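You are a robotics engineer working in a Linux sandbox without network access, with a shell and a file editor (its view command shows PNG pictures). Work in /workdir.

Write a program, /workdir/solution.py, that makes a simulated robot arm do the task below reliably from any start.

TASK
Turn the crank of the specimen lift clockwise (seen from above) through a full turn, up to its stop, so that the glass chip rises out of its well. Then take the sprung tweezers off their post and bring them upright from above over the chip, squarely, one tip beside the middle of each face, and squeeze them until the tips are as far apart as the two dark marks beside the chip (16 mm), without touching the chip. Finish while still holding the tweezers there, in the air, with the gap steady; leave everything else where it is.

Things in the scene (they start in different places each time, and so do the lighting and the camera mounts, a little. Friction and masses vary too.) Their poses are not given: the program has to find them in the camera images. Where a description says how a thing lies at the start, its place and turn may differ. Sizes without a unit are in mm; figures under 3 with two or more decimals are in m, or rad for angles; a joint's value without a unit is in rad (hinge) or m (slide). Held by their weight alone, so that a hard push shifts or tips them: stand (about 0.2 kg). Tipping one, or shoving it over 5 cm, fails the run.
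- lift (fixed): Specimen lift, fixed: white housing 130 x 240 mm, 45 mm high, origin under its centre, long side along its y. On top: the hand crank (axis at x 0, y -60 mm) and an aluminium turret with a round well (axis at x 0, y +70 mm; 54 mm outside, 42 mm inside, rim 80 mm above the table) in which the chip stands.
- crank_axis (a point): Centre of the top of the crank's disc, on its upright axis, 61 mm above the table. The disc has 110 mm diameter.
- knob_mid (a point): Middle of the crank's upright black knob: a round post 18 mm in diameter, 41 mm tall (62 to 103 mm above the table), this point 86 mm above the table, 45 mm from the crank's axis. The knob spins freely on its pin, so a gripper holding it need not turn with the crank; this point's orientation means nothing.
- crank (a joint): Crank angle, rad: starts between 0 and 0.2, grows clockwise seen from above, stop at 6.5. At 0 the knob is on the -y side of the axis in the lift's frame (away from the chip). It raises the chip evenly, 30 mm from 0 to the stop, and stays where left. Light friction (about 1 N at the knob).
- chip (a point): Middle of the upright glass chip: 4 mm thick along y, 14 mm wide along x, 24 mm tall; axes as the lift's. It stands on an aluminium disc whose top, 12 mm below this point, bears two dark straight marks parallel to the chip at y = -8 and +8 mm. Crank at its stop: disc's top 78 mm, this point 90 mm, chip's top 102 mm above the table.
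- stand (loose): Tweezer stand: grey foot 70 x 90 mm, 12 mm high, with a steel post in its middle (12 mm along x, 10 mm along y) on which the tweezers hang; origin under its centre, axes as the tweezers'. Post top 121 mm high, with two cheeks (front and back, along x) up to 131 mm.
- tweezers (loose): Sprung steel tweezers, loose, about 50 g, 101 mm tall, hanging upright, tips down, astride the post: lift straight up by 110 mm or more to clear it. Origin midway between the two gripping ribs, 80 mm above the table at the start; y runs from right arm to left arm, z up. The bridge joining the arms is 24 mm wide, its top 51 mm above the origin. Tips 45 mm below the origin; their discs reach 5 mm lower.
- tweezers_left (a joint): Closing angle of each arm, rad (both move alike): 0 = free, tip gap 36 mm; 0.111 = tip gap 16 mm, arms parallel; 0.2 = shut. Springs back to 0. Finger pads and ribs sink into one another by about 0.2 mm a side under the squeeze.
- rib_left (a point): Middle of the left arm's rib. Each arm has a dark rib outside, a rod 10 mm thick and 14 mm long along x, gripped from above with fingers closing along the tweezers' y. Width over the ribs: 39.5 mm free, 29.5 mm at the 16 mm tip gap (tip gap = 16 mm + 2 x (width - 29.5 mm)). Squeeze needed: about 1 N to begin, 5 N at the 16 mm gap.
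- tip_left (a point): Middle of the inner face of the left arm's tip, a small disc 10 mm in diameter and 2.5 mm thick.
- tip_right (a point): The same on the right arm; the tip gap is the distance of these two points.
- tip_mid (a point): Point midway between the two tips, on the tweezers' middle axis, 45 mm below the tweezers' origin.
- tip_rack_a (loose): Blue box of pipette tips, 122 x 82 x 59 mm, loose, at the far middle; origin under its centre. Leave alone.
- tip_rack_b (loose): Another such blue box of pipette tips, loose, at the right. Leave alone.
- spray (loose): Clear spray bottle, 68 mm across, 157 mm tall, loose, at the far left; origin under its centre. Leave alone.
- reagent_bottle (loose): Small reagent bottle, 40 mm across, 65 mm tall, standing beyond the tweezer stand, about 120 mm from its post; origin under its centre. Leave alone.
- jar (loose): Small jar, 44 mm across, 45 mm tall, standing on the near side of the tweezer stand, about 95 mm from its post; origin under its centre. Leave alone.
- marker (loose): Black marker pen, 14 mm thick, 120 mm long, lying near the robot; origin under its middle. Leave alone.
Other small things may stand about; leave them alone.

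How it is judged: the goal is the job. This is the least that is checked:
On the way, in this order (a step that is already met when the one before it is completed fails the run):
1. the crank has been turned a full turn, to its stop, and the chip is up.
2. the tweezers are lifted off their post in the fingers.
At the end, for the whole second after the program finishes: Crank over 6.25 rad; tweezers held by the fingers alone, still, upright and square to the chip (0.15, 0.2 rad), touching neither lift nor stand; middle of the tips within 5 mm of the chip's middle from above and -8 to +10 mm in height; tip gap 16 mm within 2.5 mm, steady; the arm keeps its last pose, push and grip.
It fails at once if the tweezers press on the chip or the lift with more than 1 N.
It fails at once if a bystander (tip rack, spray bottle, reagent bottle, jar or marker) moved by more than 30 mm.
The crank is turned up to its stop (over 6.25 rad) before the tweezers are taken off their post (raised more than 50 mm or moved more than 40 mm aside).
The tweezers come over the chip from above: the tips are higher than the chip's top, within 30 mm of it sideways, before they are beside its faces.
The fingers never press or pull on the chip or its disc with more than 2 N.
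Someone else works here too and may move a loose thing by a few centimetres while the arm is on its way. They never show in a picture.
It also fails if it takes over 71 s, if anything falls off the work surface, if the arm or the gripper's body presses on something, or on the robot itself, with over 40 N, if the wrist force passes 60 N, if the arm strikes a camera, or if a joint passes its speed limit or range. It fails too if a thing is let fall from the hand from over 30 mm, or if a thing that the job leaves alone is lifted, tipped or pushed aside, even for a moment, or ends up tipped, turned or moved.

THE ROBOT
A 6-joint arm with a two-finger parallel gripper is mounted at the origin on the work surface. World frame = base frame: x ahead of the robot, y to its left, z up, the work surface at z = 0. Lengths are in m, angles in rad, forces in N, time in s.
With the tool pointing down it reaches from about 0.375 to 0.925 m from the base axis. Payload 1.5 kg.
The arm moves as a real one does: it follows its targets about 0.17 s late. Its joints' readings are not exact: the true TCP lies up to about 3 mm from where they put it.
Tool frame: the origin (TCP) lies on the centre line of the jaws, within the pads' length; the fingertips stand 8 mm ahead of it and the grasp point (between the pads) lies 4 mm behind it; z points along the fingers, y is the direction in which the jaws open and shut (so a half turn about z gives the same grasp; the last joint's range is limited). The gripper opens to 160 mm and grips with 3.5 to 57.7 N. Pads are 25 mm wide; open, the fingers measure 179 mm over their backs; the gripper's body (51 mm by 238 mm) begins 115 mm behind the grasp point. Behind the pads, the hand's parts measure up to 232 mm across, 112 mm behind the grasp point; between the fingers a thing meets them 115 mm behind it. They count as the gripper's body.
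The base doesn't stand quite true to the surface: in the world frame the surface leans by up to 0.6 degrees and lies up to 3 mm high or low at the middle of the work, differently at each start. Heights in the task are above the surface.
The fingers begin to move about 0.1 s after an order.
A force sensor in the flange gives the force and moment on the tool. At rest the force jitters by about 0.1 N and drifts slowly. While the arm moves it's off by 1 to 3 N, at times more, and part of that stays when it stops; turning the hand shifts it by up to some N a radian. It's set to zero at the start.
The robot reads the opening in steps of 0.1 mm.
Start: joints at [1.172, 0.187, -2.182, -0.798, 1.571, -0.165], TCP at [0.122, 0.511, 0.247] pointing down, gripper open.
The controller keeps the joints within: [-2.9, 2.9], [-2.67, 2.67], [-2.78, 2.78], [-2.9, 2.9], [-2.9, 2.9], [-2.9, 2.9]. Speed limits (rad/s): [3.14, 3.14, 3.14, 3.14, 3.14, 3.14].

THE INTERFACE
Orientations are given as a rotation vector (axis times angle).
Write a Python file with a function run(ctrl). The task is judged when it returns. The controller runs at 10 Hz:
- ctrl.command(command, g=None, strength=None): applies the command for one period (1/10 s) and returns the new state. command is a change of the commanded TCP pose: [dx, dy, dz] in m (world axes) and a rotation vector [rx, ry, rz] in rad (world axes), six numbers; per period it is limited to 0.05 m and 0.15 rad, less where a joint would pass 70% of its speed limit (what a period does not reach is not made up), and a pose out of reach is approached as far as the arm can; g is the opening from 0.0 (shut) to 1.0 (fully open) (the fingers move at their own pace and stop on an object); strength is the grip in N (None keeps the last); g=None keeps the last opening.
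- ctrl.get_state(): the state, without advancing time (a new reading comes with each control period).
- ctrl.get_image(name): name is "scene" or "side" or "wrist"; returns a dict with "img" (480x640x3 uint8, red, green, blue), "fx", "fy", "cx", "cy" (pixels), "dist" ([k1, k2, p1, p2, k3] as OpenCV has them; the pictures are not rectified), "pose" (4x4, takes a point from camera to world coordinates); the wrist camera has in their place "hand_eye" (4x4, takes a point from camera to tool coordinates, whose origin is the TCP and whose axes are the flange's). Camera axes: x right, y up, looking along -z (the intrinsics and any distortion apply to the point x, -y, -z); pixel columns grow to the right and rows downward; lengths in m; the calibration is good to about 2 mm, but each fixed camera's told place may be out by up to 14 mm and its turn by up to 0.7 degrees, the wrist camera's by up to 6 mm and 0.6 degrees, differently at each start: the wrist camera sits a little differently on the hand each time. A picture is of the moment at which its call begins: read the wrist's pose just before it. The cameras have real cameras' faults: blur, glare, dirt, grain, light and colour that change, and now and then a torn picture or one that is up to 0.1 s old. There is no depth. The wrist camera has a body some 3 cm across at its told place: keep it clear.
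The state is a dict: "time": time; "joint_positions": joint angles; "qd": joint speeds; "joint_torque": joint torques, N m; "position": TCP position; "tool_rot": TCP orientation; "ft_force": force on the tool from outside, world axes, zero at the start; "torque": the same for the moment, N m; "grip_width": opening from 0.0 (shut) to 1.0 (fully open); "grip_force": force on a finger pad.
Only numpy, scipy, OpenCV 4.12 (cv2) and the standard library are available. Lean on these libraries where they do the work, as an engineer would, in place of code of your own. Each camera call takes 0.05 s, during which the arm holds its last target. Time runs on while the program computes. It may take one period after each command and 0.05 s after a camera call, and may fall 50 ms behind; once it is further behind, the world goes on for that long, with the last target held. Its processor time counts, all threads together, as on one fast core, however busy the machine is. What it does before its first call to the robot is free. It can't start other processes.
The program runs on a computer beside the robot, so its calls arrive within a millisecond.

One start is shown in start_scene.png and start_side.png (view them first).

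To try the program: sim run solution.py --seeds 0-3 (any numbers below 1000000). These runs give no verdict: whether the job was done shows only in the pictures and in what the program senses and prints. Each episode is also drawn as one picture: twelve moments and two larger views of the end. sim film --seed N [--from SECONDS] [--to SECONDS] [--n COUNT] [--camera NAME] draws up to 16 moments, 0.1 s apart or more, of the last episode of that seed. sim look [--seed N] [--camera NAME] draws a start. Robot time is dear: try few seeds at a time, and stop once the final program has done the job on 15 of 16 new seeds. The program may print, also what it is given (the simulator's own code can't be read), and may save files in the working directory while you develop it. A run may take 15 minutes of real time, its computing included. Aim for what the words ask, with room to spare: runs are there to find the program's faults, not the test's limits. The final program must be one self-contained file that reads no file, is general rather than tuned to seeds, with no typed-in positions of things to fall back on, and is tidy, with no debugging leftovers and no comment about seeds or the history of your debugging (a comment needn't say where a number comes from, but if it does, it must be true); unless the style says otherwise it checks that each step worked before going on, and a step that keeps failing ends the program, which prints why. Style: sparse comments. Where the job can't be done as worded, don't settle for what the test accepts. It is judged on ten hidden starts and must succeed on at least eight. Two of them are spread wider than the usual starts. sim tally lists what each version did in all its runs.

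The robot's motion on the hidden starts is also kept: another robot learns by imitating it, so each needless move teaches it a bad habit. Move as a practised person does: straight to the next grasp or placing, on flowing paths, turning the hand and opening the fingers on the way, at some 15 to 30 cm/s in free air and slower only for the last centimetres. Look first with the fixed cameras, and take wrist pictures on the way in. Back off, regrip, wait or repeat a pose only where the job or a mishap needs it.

View /workdir/start_scene.png

View /workdir/start_side.png

```bash
cd /workdir; ls -la; sim --help; nproc; python3 -c "import matplotlib; print(1)"
```

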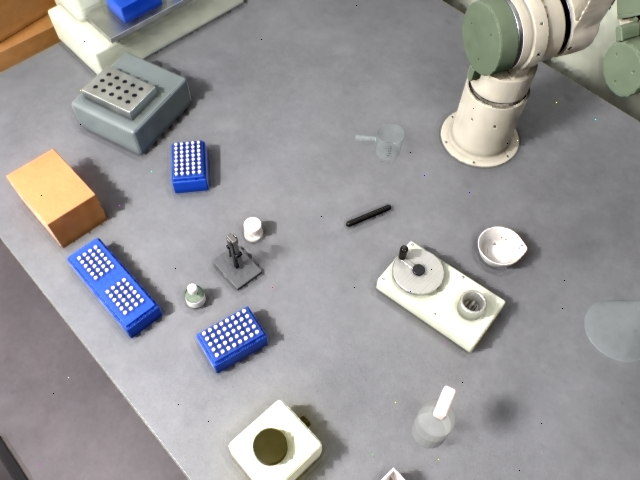

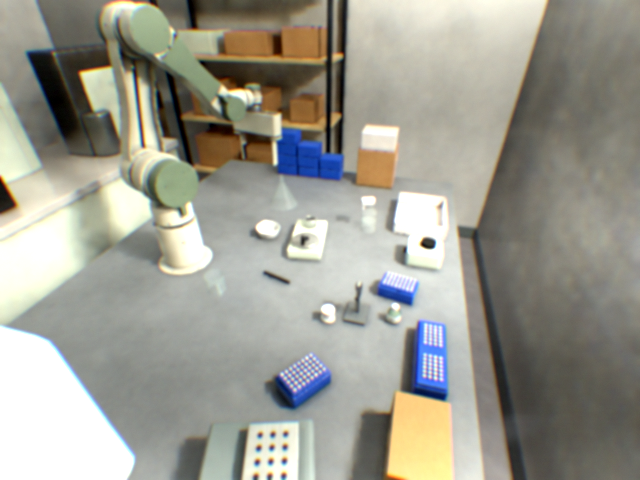

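```text
total 724
drwxr-xr-x  3 agent agent   4096 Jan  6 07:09 .
drwxr-xr-x 23 root  root    4096 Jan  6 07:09 ..
drwxr-xr-x  2 agent agent   4096 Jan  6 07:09 pics
-rw-r--r--  1 agent agent 367385 Jan  1  1970 start_scene.png
-rw-r--r--  1 agent agent 358696 Jan  1  1970 start_side.png
usage: sim [-h] {run,look,film,tally} ...

positional arguments:
  {run,look,film,tally}

options:
  -h, --help            show this help message and exit
4
Traceback (most recent call last):
  File "<string>", line 1, in <module>
    import matplotlib; print(1)
    ^^^^^^^^^^^^^^^^^
ModuleNotFoundError: No module named 'matplotlib'
```

```bash
cd /workdir; for c in run look film tally; do sim $c --help; done; ls pics; python3 -V; sim tally
```

```text
usage: sim run [-h] [--seeds SEEDS] [--film] program

positional arguments:
  program

options:
  -h, --help     show this help message and exit
  --seeds SEEDS
  --film
usage: sim look [-h] [--seed SEED] [--camera CAMERA]

options:
  -h, --help       show this help message and exit
  --seed SEED
  --camera CAMERA
usage: sim film [-h] [--seed SEED] [--from START] [--to STOP] [--n N]
                [--camera CAMERA]

options:
  -h, --help       show this help message and exit
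  --seed SEED
  --from START
  --to STOP
  --n N
  --camera CAMERA
usage: sim tally [-h] [program]

positional arguments:
  program

options:
  -h, --help  show this help message and exit
Python 3.13.15
no runs yet
```

```bash
cd /workdir; mkdir -p d; cat > grab.py <<'E'
import pickle, time, numpy as np, glob
def run(ctrl):
    n=len(glob.glob('/workdir/d/s*.pkl'))
    s=ctrl.get_state()
    out={'state':s}
    for c in ('scene','side','wrist'):
        out[c]=[ctrl.get_image(c) for _ in range(3)]
    np.set_printoptions(precision=4,suppress=True)
    if n==0: print(s)
    for c in ('scene','side','wrist'):
        if n<2: print(c,{k:v for k,v in out[c][0].items() if k!='img'})
    print(n,np.array(out['scene'][0]['pose'])[:3,3])
    pickle.dump(out,open('d/s%02d.pkl'%n,'wb'))
E
time sim run grab.py --seeds 0-7; ls d pics
```

```text
seed 0: ran (1.75 s)
  peaks (forces smoothed over 0.04 s; joint_speed as a share of its limit): {'wrist_N': 0.12, 'joint_speed': 0.0}
  printed:
    {'time': 0.0, 'joint_positions': array([ 1.1718,  0.1871, -2.1896, -0.7919,  1.5708, -0.1652]), 'qd': array([ 0.0005, -0.0001, -0.0023, -0.0004, -0.0016, -0.0001]), 'joint_torque': array([  0.032 , -34.7891,  19.5417,  -5.0272,  -0.0149,   0.0177]), 'position': array([0.1194, 0.5055, 0.2417]), 'tool_rot': array([ 2.4601,  1.943 , -0.0192]), 'ft_force': array([0., 0., 0.]), 'torque': array([-0.0001, -0.0008,  0.0005]), 'grip_force': 0.0, 'grip_width': 1.0000312578144537}
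    scene {'fx': 608.6, 'fy': 608.6, 'cx': 311.6, 'cy': 243.0, 'dist': array([0.0161, 0.    , 0.    , 0.    , 0.    ]), 'pose': array([[-0.7535, -0.5586,  0.3466,  1.0064],
           [ 0.6572, -0.6539,  0.3749,  0.4887],
           [ 0.0172,  0.5103,  0.8598,  1.2093],
           [ 0.    ,  0.    ,  0.    ,  1.    ]])}
    side {'fx': 337.14285714285717, 'fy': 337.14285714285717, 'cx': 324.3571428571429, 'cy': 258.07142857142856, 'dist': array([-0.015,  0.   ,  0.   ,  0.   ,  0.   ]), 'pose': array([[ 0.9693, -0.1457,  0.1979,  0.8032],
           [ 0.2457,  0.5594, -0.7916, -0.9125],
           [ 0.0046,  0.816 ,  0.5781,  0.758 ],
           [ 0.    ,  0.    ,  0.    ,  1.    ]])}
    wrist {'fx': 422.1333333333333, 'fy': 422.1333333333333, 'cx': 316.56666666666666, 'cy': 239.63333333333333, 'dist': array([0.043, 0.   , 0.   , 0.   , 0.   ]), 'hand_eye': array([[-0.0007,  0.9668,  0.2554,  0.081 ],
           [ 1.    ,  0.0006,  0.0004,  0.0019],
           [ 0.0002,  0.2554, -0.9668, -0.1905],
           [ 0.    ,  0.    ,  0.    ,  1.    ]])}
    0 [1.0064 0.4887 1.2093]
seed 1: ran (1.75 s)
  peaks (forces smoothed over 0.04 s; joint_speed as a share of its limit): {'wrist_N': 0.11, 'joint_speed': 0.0}
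  printed:
    {'time': 0.0, 'joint_positions': array([ 1.1719,  0.1871, -2.1897, -0.7919,  1.5709, -0.1652]), 'qd': array([-0.0005,  0.0007, -0.0022,  0.001 ,  0.0009,  0.0009]), 'joint_torque': array([ -0.2383, -34.4772,  19.7149,  -5.0339,   0.0218,   0.0446]), 'position': array([0.1193, 0.5054, 0.2417]), 'tool_rot': array([ 2.46  ,  1.9431, -0.0194]), 'ft_force': array([0., 0., 0.]), 'torque': array([0.0092, 0.0062, 0.0035]), 'grip_force': 0.0, 'grip_width': 1.0000312578144537}
    scene {'fx': 608.6, 'fy': 608.6, 'cx': 311.6, 'cy': 243.0, 'dist': array([0.0161, 0.    , 0.    , 0.    , 0.    ]), 'pose': array([[-0.7335, -0.5781,  0.3573,  1.022 ],
           [ 0.6795, -0.633 ,  0.3709,  0.477 ],
           [ 0.0118,  0.5149,  0.8572,  1.1538],
           [ 0.    ,  0.    ,  0.    ,  1.    ]])}
    side {'fx': 337.14285714285717, 'fy': 337.14285714285717, 'cx': 324.3571428571429, 'cy': 258.07142857142856, 'dist': array([-0.015,  0.   ,  0.   ,  0.   ,  0.   ]), 'pose': array([[ 0.9745, -0.1055,  0.1982,  0.8093],
           [ 0.2219,  0.5873, -0.7783, -0.8943],
           [-0.0343,  0.8024,  0.5957,  0.7742],
           [ 0.    ,  0.    ,  0.    ,  1.    ]])}
    wrist {'fx': 422.1333333333333, 'fy': 422.1333333333333, 'cx': 316.56666666666666, 'cy': 239.63333333333333, 'dist': array([0.043, 0.   , 0.   , 0.   , 0.   ]), 'hand_eye': array([[-0.0007,  0.9668,  0.2554,  0.081 ],
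           [ 1.    ,  0.0006,  0.0004,  0.0019],
           [ 0.0002,  0.2554, -0.9668, -0.1905],
           [ 0.    ,  0.    ,  0.    ,  1.    ]])}
    0 [1.022  0.477  1.1538]
seed 2: ran (1.75 s)
  peaks (forces smoothed over 0.04 s; joint_speed as a share of its limit): {'wrist_N': 0.12, 'joint_speed': 0.0}
  printed:
    {'time': 0.0, 'joint_positions': array([ 1.1718,  0.1871, -2.1896, -0.792 ,  1.5708, -0.1652]), 'qd': array([-0.0006, -0.0002, -0.    ,  0.0012,  0.    , -0.001 ]), 'joint_torque': array([  0.0991, -34.98  ,  19.5042,  -5.0246,  -0.0081,  -0.0359]), 'position': array([0.1194, 0.5055, 0.2418]), 'tool_rot': array([ 2.4601,  1.943 , -0.0191]), 'ft_force': array([0., 0., 0.]), 'torque': array([-0.0001,  0.0013,  0.001 ]), 'grip_force': 0.0, 'grip_width': 1.0000312578144537}
    scene {'fx': 608.6, 'fy': 608.6, 'cx': 311.6, 'cy': 243.0, 'dist': array([0.0161, 0.    , 0.    , 0.    , 0.    ]), 'pose': array([[-0.7454, -0.5724,  0.3416,  1.0208],
           [ 0.6666, -0.6363,  0.3883,  0.4998],
           [-0.0049,  0.5172,  0.8559,  1.1855],
           [ 0.    ,  0.    ,  0.    ,  1.    ]])}
    side {'fx': 337.14285714285717, 'fy': 337.14285714285717, 'cx': 324.3571428571429, 'cy': 258.07142857142856, 'dist': array([-0.015,  0.   ,  0.   ,  0.   ,  0.   ]), 'pose': array([[ 0.9707, -0.1626,  0.1772,  0.7999],
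           [ 0.2396,  0.5913, -0.77  , -0.8914],
           [ 0.0204,  0.7899,  0.6129,  0.7926],
           [ 0.    ,  0.    ,  0.    ,  1.    ]])}
    wrist {'fx': 422.1333333333333, 'fy': 422.1333333333333, 'cx': 316.56666666666666, 'cy': 239.63333333333333, 'dist': array([0.043, 0.   , 0.   , 0.   , 0.   ]), 'hand_eye': array([[-0.0007,  0.9668,  0.2554,  0.081 ],
           [ 1.    ,  0.0006,  0.0004,  0.0019],
           [ 0.0002,  0.2554, -0.9668, -0.1905],
           [ 0.    ,  0.    ,  0.    ,  1.    ]])}
    0 [1.0208 0.4998 1.1855]
seed 3: ran (1.75 s)
  peaks (forces smoothed over 0.04 s; joint_speed as a share of its limit): {'wrist_N': 0.12, 'joint_speed': 0.0}
  printed:
    {'time': 0.0, 'joint_positions': array([ 1.1717,  0.1871, -2.1896, -0.7919,  1.5708, -0.1652]), 'qd': array([-0.0009,  0.001 , -0.0008,  0.0009, -0.001 , -0.001 ]), 'joint_torque': array([  0.2654, -35.0278,  19.5005,  -4.9737,   0.0349,  -0.007 ]), 'position': array([0.1195, 0.5055, 0.2417]), 'tool_rot': array([ 2.4601,  1.9428, -0.0192]), 'ft_force': array([0., 0., 0.]), 'torque': array([-0.0073,  0.0011,  0.0055]), 'grip_force': 0.0, 'grip_width': 1.0000312578144537}
    scene {'fx': 608.6, 'fy': 608.6, 'cx': 311.6, 'cy': 243.0, 'dist': array([0.0161, 0.    , 0.    , 0.    , 0.    ]), 'pose': array([[-0.7463, -0.5763,  0.3332,  1.0129],
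           [ 0.6655, -0.636 ,  0.3906,  0.491 ],
           [-0.0132,  0.5132,  0.8581,  1.1871],
           [ 0.    ,  0.    ,  0.    ,  1.    ]])}
    side {'fx': 337.14285714285717, 'fy': 337.14285714285717, 'cx': 324.3571428571429, 'cy': 258.07142857142856, 'dist': array([-0.015,  0.   ,  0.   ,  0.   ,  0.   ]), 'pose': array([[ 0.9705, -0.1579,  0.1824,  0.7748],
           [ 0.2406,  0.5778, -0.7799, -0.8789],
           [ 0.0178,  0.8008,  0.5987,  0.7621],
           [ 0.    ,  0.    ,  0.    ,  1.    ]])}
    wrist {'fx': 422.1333333333333, 'fy': 422.1333333333333, 'cx': 316.56666666666666, 'cy': 239.63333333333333, 'dist': array([0.043, 0.   , 0.   , 0.   , 0.   ]), 'hand_eye': array([[-0.0007,  0.9668,  0.2554,  0.081 ],
           [ 1.    ,  0.0006,  0.0004,  0.0019],
           [ 0.0002,  0.2554, -0.9668, -0.1905],
           [ 0.    ,  0.    ,  0.    ,  1.    ]])}
    0 [1.0129 0.491  1.1871]
seed 4: ran (1.75 s)
  peaks (forces smoothed over 0.04 s; joint_speed as a share of its limit): {'wrist_N': 0.13, 'joint_speed': 0.0}
  printed:
    scene {'fx': 608.6, 'fy': 608.6, 'cx': 311.6, 'cy': 243.0, 'dist': array([0.0161, 0.    , 0.    , 0.    , 0.    ]), 'pose': array([[-0.7288, -0.576 ,  0.3704,  1.0284],
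           [ 0.6847, -0.6148,  0.3913,  0.5192],
           [ 0.0023,  0.5388,  0.8424,  1.1895],
           [ 0.    ,  0.    ,  0.    ,  1.    ]])}
    side {'fx': 337.14285714285717, 'fy': 337.14285714285717, 'cx': 324.3571428571429, 'cy': 258.07142857142856, 'dist': array([-0.015,  0.   ,  0.   ,  0.   ,  0.   ]), 'pose': array([[ 0.9587, -0.1614,  0.2344,  0.8228],
           [ 0.2845,  0.5646, -0.7748, -0.9232],
           [-0.0073,  0.8095,  0.5871,  0.7937],
           [ 0.    ,  0.    ,  0.    ,  1.    ]])}
    wrist {'fx': 422.1333333333333, 'fy': 422.1333333333333, 'cx': 316.56666666666666, 'cy': 239.63333333333333, 'dist': array([0.043, 0.   , 0.   , 0.   , 0.   ]), 'hand_eye': array([[-0.0007,  0.9668,  0.2554,  0.081 ],
           [ 1.    ,  0.0006,  0.0004,  0.0019],
           [ 0.0002,  0.2554, -0.9668, -0.1905],
           [ 0.    ,  0.    ,  0.    ,  1.    ]])}
    1 [1.0284 0.5192 1.1895]
seed 5: ran (1.75 s)
  peaks (forces smoothed over 0.04 s; joint_speed as a share of its limit): {'wrist_N': 0.04, 'joint_speed': 0.0}
  printed:
    scene {'fx': 608.6, 'fy': 608.6, 'cx': 311.6, 'cy': 243.0, 'dist': array([0.0161, 0.    , 0.    , 0.    , 0.    ]), 'pose': array([[-0.7766, -0.5326,  0.3366,  1.0165],
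           [ 0.6298, -0.6719,  0.3897,  0.4781],
           [ 0.0186,  0.5146,  0.8572,  1.1897],
           [ 0.    ,  0.    ,  0.    ,  1.    ]])}
    side {'fx': 337.14285714285717, 'fy': 337.14285714285717, 'cx': 324.3571428571429, 'cy': 258.07142857142856, 'dist': array([-0.015,  0.   ,  0.   ,  0.   ,  0.   ]), 'pose': array([[ 0.9746, -0.1164,  0.1913,  0.7816],
           [ 0.2234,  0.5661, -0.7935, -0.9055],
           [-0.0159,  0.8161,  0.5777,  0.7771],
           [ 0.    ,  0.    ,  0.    ,  1.    ]])}
    wrist {'fx': 422.1333333333333, 'fy': 422.1333333333333, 'cx': 316.56666666666666, 'cy': 239.63333333333333, 'dist': array([0.043, 0.   , 0.   , 0.   , 0.   ]), 'hand_eye': array([[-0.0007,  0.9668,  0.2554,  0.081 ],
           [ 1.    ,  0.0006,  0.0004,  0.0019],
           [ 0.0002,  0.2554, -0.9668, -0.1905],
           [ 0.    ,  0.    ,  0.    ,  1.    ]])}
    1 [1.0165 0.4781 1.1897]
seed 6: ran (1.75 s)
  peaks (forces smoothed over 0.04 s; joint_speed as a share of its limit): {'wrist_N': 0.42, 'joint_speed': 0.0}
  printed:
    scene {'fx': 608.6, 'fy': 608.6, 'cx': 311.6, 'cy': 243.0, 'dist': array([0.0161, 0.    , 0.    , 0.    , 0.    ]), 'pose': array([[-0.7474, -0.5693,  0.3425,  1.0182],
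           [ 0.6644, -0.6445,  0.3785,  0.4943],
           [ 0.0053,  0.5104,  0.8599,  1.1954],
           [ 0.    ,  0.    ,  0.    ,  1.    ]])}
    side {'fx': 337.14285714285717, 'fy': 337.14285714285717, 'cx': 324.3571428571429, 'cy': 258.07142857142856, 'dist': array([-0.015,  0.   ,  0.   ,  0.   ,  0.   ]), 'pose': array([[ 0.9625, -0.1756,  0.2067,  0.8055],
           [ 0.2701,  0.5531, -0.7881, -0.9015],
           [ 0.024 ,  0.8144,  0.5797,  0.7792],
           [ 0.    ,  0.    ,  0.    ,  1.    ]])}
    wrist {'fx': 422.1333333333333, 'fy': 422.1333333333333, 'cx': 316.56666666666666, 'cy': 239.63333333333333, 'dist': array([0.043, 0.   , 0.   , 0.   , 0.   ]), 'hand_eye': array([[-0.0007,  0.9668,  0.2554,  0.081 ],
           [ 1.    ,  0.0006,  0.0004,  0.0019],
           [ 0.0002,  0.2554, -0.9668, -0.1905],
           [ 0.    ,  0.    ,  0.    ,  1.    ]])}
    1 [1.0182 0.4943 1.1954]
seed 7: ran (1.75 s)
  peaks (forces smoothed over 0.04 s; joint_speed as a share of its limit): {'wrist_N': 0.05, 'joint_speed': 0.0}
  printed:
    scene {'fx': 608.6, 'fy': 608.6, 'cx': 311.6, 'cy': 243.0, 'dist': array([0.0161, 0.    , 0.    , 0.    , 0.    ]), 'pose': array([[-0.7437, -0.5753,  0.3404,  0.9928],
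           [ 0.6685, -0.636 ,  0.3855,  0.4754],
           [-0.0053,  0.5143,  0.8576,  1.1672],
           [ 0.    ,  0.    ,  0.    ,  1.    ]])}
    side {'fx': 337.14285714285717, 'fy': 337.14285714285717, 'cx': 324.3571428571429, 'cy': 258.07142857142856, 'dist': array([-0.015,  0.   ,  0.   ,  0.   ,  0.   ]), 'pose': array([[ 0.9742, -0.1189,  0.1919,  0.779 ],
           [ 0.225 ,  0.5786, -0.784 , -0.9144],
           [-0.0178,  0.8069,  0.5904,  0.7808],
           [ 0.    ,  0.    ,  0.    ,  1.    ]])}
    wrist {'fx': 422.1333333333333, 'fy': 422.1333333333333, 'cx': 316.56666666666666, 'cy': 239.63333333333333, 'dist': array([0.043, 0.   , 0.   , 0.   , 0.   ]), 'hand_eye': array([[-0.0007,  0.9668,  0.2554,  0.081 ],
           [ 1.    ,  0.0006,  0.0004,  0.0019],
           [ 0.0002,  0.2554, -0.9668, -0.1905],
           [ 0.    ,  0.    ,  0.    ,  1.    ]])}
    1 [0.9928 0.4754 1.1672]
8 run
d:
s00.pkl
s01.pkl

pics:

real	0m27.458s
user	0m0.028s
sys	0m0.008s
```

```bash
cd /workdir; for s in 0 1 2 3 4 5; do sim look --seed $s --camera scene; done; sim look --seed 0 --camera wrist; ls pics; ls -la . d
```

```text
picture: /workdir/pics/look_1.png
picture: /workdir/pics/look_2.png
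picture: /workdir/pics/look_3.png
picture: /workdir/pics/look_4.png
picture: /workdir/pics/look_5.png
picture: /workdir/pics/look_6.png
picture: /workdir/pics/look_7.png
look_1.png
look_2.png
look_3.png
look_4.png
look_5.png
look_6.png
look_7.png
.:
total 732
drwxr-xr-x  4 agent agent   4096 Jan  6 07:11 .
drwxr-xr-x 23 root  root    4096 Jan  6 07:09 ..
drwxr-xr-x  2 agent agent   4096 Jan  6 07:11 d
-rw-r--r--  1 agent agent    516 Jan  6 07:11 grab.py
drwxr-xr-x  2 agent agent   4096 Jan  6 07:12 pics
-rw-r--r--  1 agent agent 367385 Jan  1  1970 start_scene.png
-rw-r--r--  1 agent agent 358696 Jan  1  1970 start_side.png

d:
total 16216
drwxr-xr-x 2 agent agent    4096 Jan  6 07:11 .
drwxr-xr-x 4 agent agent    4096 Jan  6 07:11 ..
-rw-r--r-- 1 agent agent 8298218 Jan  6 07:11 s00.pkl
-rw-r--r-- 1 agent agent 8298218 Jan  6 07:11 s01.pkl
```

```bash
cd /workdir; python3 -c "
import cv2,numpy as np
I=[cv2.imread('pics/look_%d.png'%i) for i in range(1,8)]
print([i.shape for i in I])
cv2.imwrite('m.png',np.vstack([np.hstack(I[0:2]),np.hstack(I[2:4]),np.hstack(I[4:6])]))"
```

View /workdir/m.png

View /workdir/pics/look_7.png

```text
[(480, 640, 3), (480, 640, 3), (480, 640, 3), (480, 640, 3), (480, 640, 3), (480, 640, 3), (480, 640, 3)]
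```

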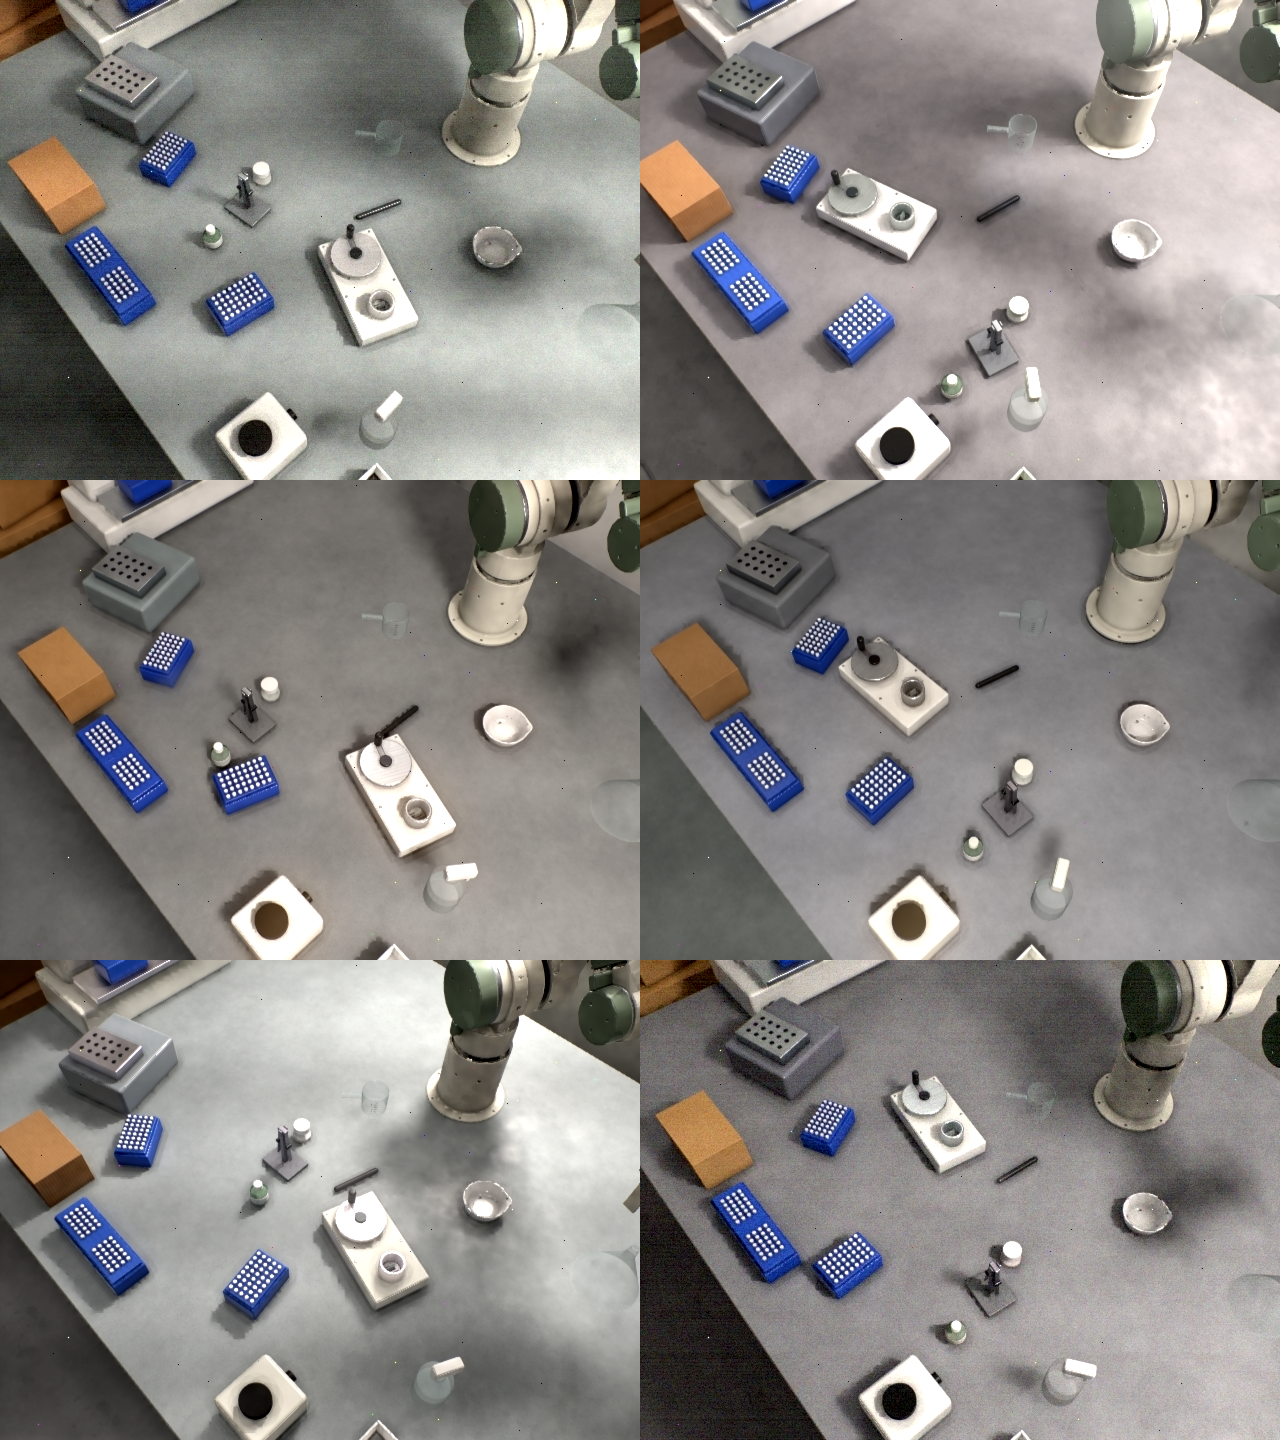

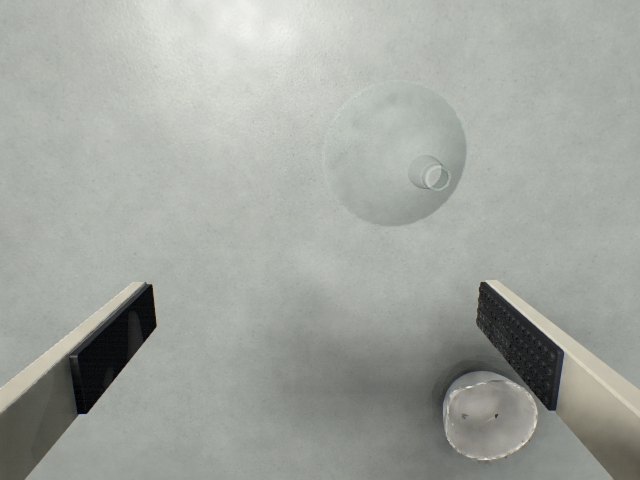

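```bash
cd /workdir; rm d/*; cat > probe.py <<'E'
import pickle, numpy as np, cv2
from scipy.spatial.transform import Rotation as Ro
def bp(c,u,v,z):
    K=np.array([[c['fx'],0,c['cx']],[0,c['fy'],c['cy']],[0,0,1]])
    x,y=cv2.undistortPoints(np.array([[[u,v]]],float),K,np.array(c['dist']))[0,0]
    T=np.array(c['pose']); d=T[:3,:3]@[x,-y,-1]
    return T[:3,3]+d*(z-T[2,3])/d[2]
def run(ctrl):
    np.set_printoptions(precision=4,suppress=True)
    sc=ctrl.get_image('scene'); k=round(sc['pose'][0][3],3)
    px={1.006:[(355,253),(381,301),(247,207)],1.022:[(212,192),(262,214),(353,352)]}[k]
    ax=bp(sc,*px[0],.061); we=bp(sc,*px[1],.08); st=bp(sc,*px[2],.012)
    print(ax,we,st)
    log=[];L=[]
    s=ctrl.get_state(); P=np.array(s['position']); R=Ro.from_rotvec(s['tool_rot'])
    def snap(t):
        s=ctrl.get_state(); log.append((t,s,ctrl.get_image('wrist')))
    def go(p,yaw,n,g=None,pic=False):
        nonlocal P,R
        Rg=Ro.from_euler('z',yaw)*Ro.from_euler('x',np.pi)
        d=np.r_[p-P,(Rg*R.inv()).as_rotvec()]
        u=np.linspace(0,1,n+1); u=u*u*(3-2*u)
        for i,du in enumerate(np.diff(u)):
            L.append(ctrl.command(d*du,g=g))
            if pic and i%4==3: snap('mv')
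        P=np.array(p);R=Rg
        for _ in range(4): L.append(ctrl.command(np.zeros(6)))
        snap('still'); print(P,L[-1]['position'],L[-1]['grip_width'],L[-1]['joint_positions'],L[-1]['ft_force'])
    snap('start')
    yl=np.arctan2(*(we-ax)[[1,0]])-np.pi/2
    go(np.r_[ax[:2],.22],yl,30,pic=True)
    go(np.r_[ax[:2],.14],yl,8,g=.4)
    go(np.r_[we[:2],.14],yl,8,g=.2)
    go(np.r_[we[:2],.22],yl,8,g=.45)
    go(np.r_[st[:2],.22],0,18,pic=True)
    go(np.r_[st[:2],.16],0,8)
    pickle.dump((sc,log,L),open('d/p%d.pkl'%(k*1000+.5),'wb'))
E
sim run probe.py --seeds 0-1; python3 -c "
import pickle,cv2,numpy as np
for k in (1006,1022):
    sc,log,L=pickle.load(open('d/p%d.pkl'%k,'rb'))
    I=[l[2]['img'][...,::-1] for l in log if l[0]=='still']
    cv2.imwrite('m%d.png'%k,np.vstack([np.hstack(I[0:2]),np.hstack(I[2:4]),np.hstack(I[4:6])]))
"
```

View /workdir/m1006.png

View /workdir/m1022.png

```text
seed 0: ran (12.65 s)
  peaks (forces smoothed over 0.04 s; joint_speed as a share of its limit): {'wrist_N': 2.22, 'joint_speed': 0.27}
  printed:
    [0.4883 0.0684 0.061 ] [0.5339 0.1926 0.08  ] [ 0.5749 -0.2073  0.012 ]
    [0.4883 0.0684 0.22  ] [0.4904 0.0741 0.2249] 1.0000312578144537 [-0.0214  0.1778 -2.3045 -0.9241  1.5641  0.3296] [ 3.9548 -6.9386 -0.1682]
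    [0.4883 0.0684 0.14  ] [0.4913 0.0737 0.1457] 0.40001250312578146 [-0.0222  0.4119 -2.391  -1.2461  1.5641  0.3297] [ 3.86   -7.1572 -0.1835]
    [0.5339 0.1926 0.14  ] [0.5358 0.197  0.1447] 0.20000625156289073 [ 0.205   0.5064 -2.1639 -1.1095  1.5613  0.5577] [ 4.2175 -7.1359  0.1462]
    [0.5339 0.1926 0.22  ] [0.5357 0.1978 0.2238] 0.450181295323831 [ 0.2064  0.3233 -2.0895 -0.8508  1.5613  0.5581] [ 4.5778 -6.9544 -0.2474]
    [ 0.5749 -0.2073  0.22  ] [ 0.5771 -0.2012  0.2249] 0.450181295323831 [-0.4791  0.3936 -1.9733 -0.8095  1.5752 -0.4798] [ 4.2178 -4.9148  0.0481]
    [ 0.5749 -0.2073  0.16  ] [ 0.5775 -0.2022  0.1657] 0.450181295323831 [-0.4803  0.5146 -2.0282 -0.9869  1.5752 -0.4802] [ 4.061  -5.279   0.1086]
seed 1: ran (12.65 s)
  peaks (forces smoothed over 0.04 s; joint_speed as a share of its limit): {'wrist_N': 2.92, 'joint_speed': 0.34}
  printed:
    [ 0.6393 -0.2395  0.061 ] [ 0.6032 -0.1109  0.08  ] [0.6564 0.2226 0.012 ]
    [ 0.6393 -0.2395  0.22  ] [ 0.6413 -0.2336  0.2249] 1.0000312578144537 [-0.4793  0.5249 -1.7408 -0.7066  1.5785 -0.7532] [-3.9072  0.3022 -0.5763]
    [ 0.6393 -0.2395  0.14  ] [ 0.6421 -0.2345  0.146 ] 0.40001250312578146 [-0.4799  0.6633 -1.8027 -0.9088  1.5786 -0.753 ] [-3.8434 -0.0765 -0.1468]
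    [ 0.6032 -0.1109  0.14  ] [ 0.6058 -0.1067  0.1449] 0.20000625156289073 [-0.3176  0.5655 -2.0298 -1.0377  1.5764 -0.5896] [-4.158  -0.631  -0.4878]
    [ 0.6032 -0.1109  0.22  ] [ 0.6051 -0.1054  0.2239] 0.450181295323831 [-0.316   0.401  -1.9631 -0.8049  1.5765 -0.5893] [-3.7385 -0.1465 -0.1923]
    [0.6564 0.2226 0.22  ] [0.6587 0.2272 0.2249] 0.450181295323831 [ 0.21    0.5522 -1.6918 -0.6863  1.5653  0.2108] [-4.7557  0.0897 -0.0151]
    [0.6564 0.2226 0.16  ] [0.6591 0.228  0.1658] 0.450181295323831 [ 0.211   0.6498 -1.7423 -0.8359  1.5653  0.211 ] [-4.7832  0.1958 -0.0393]
seed 0 drawn, picture: /workdir/pics/film_10_0.png
seed 1 drawn, picture: /workdir/pics/film_10_1.png
2 run
```

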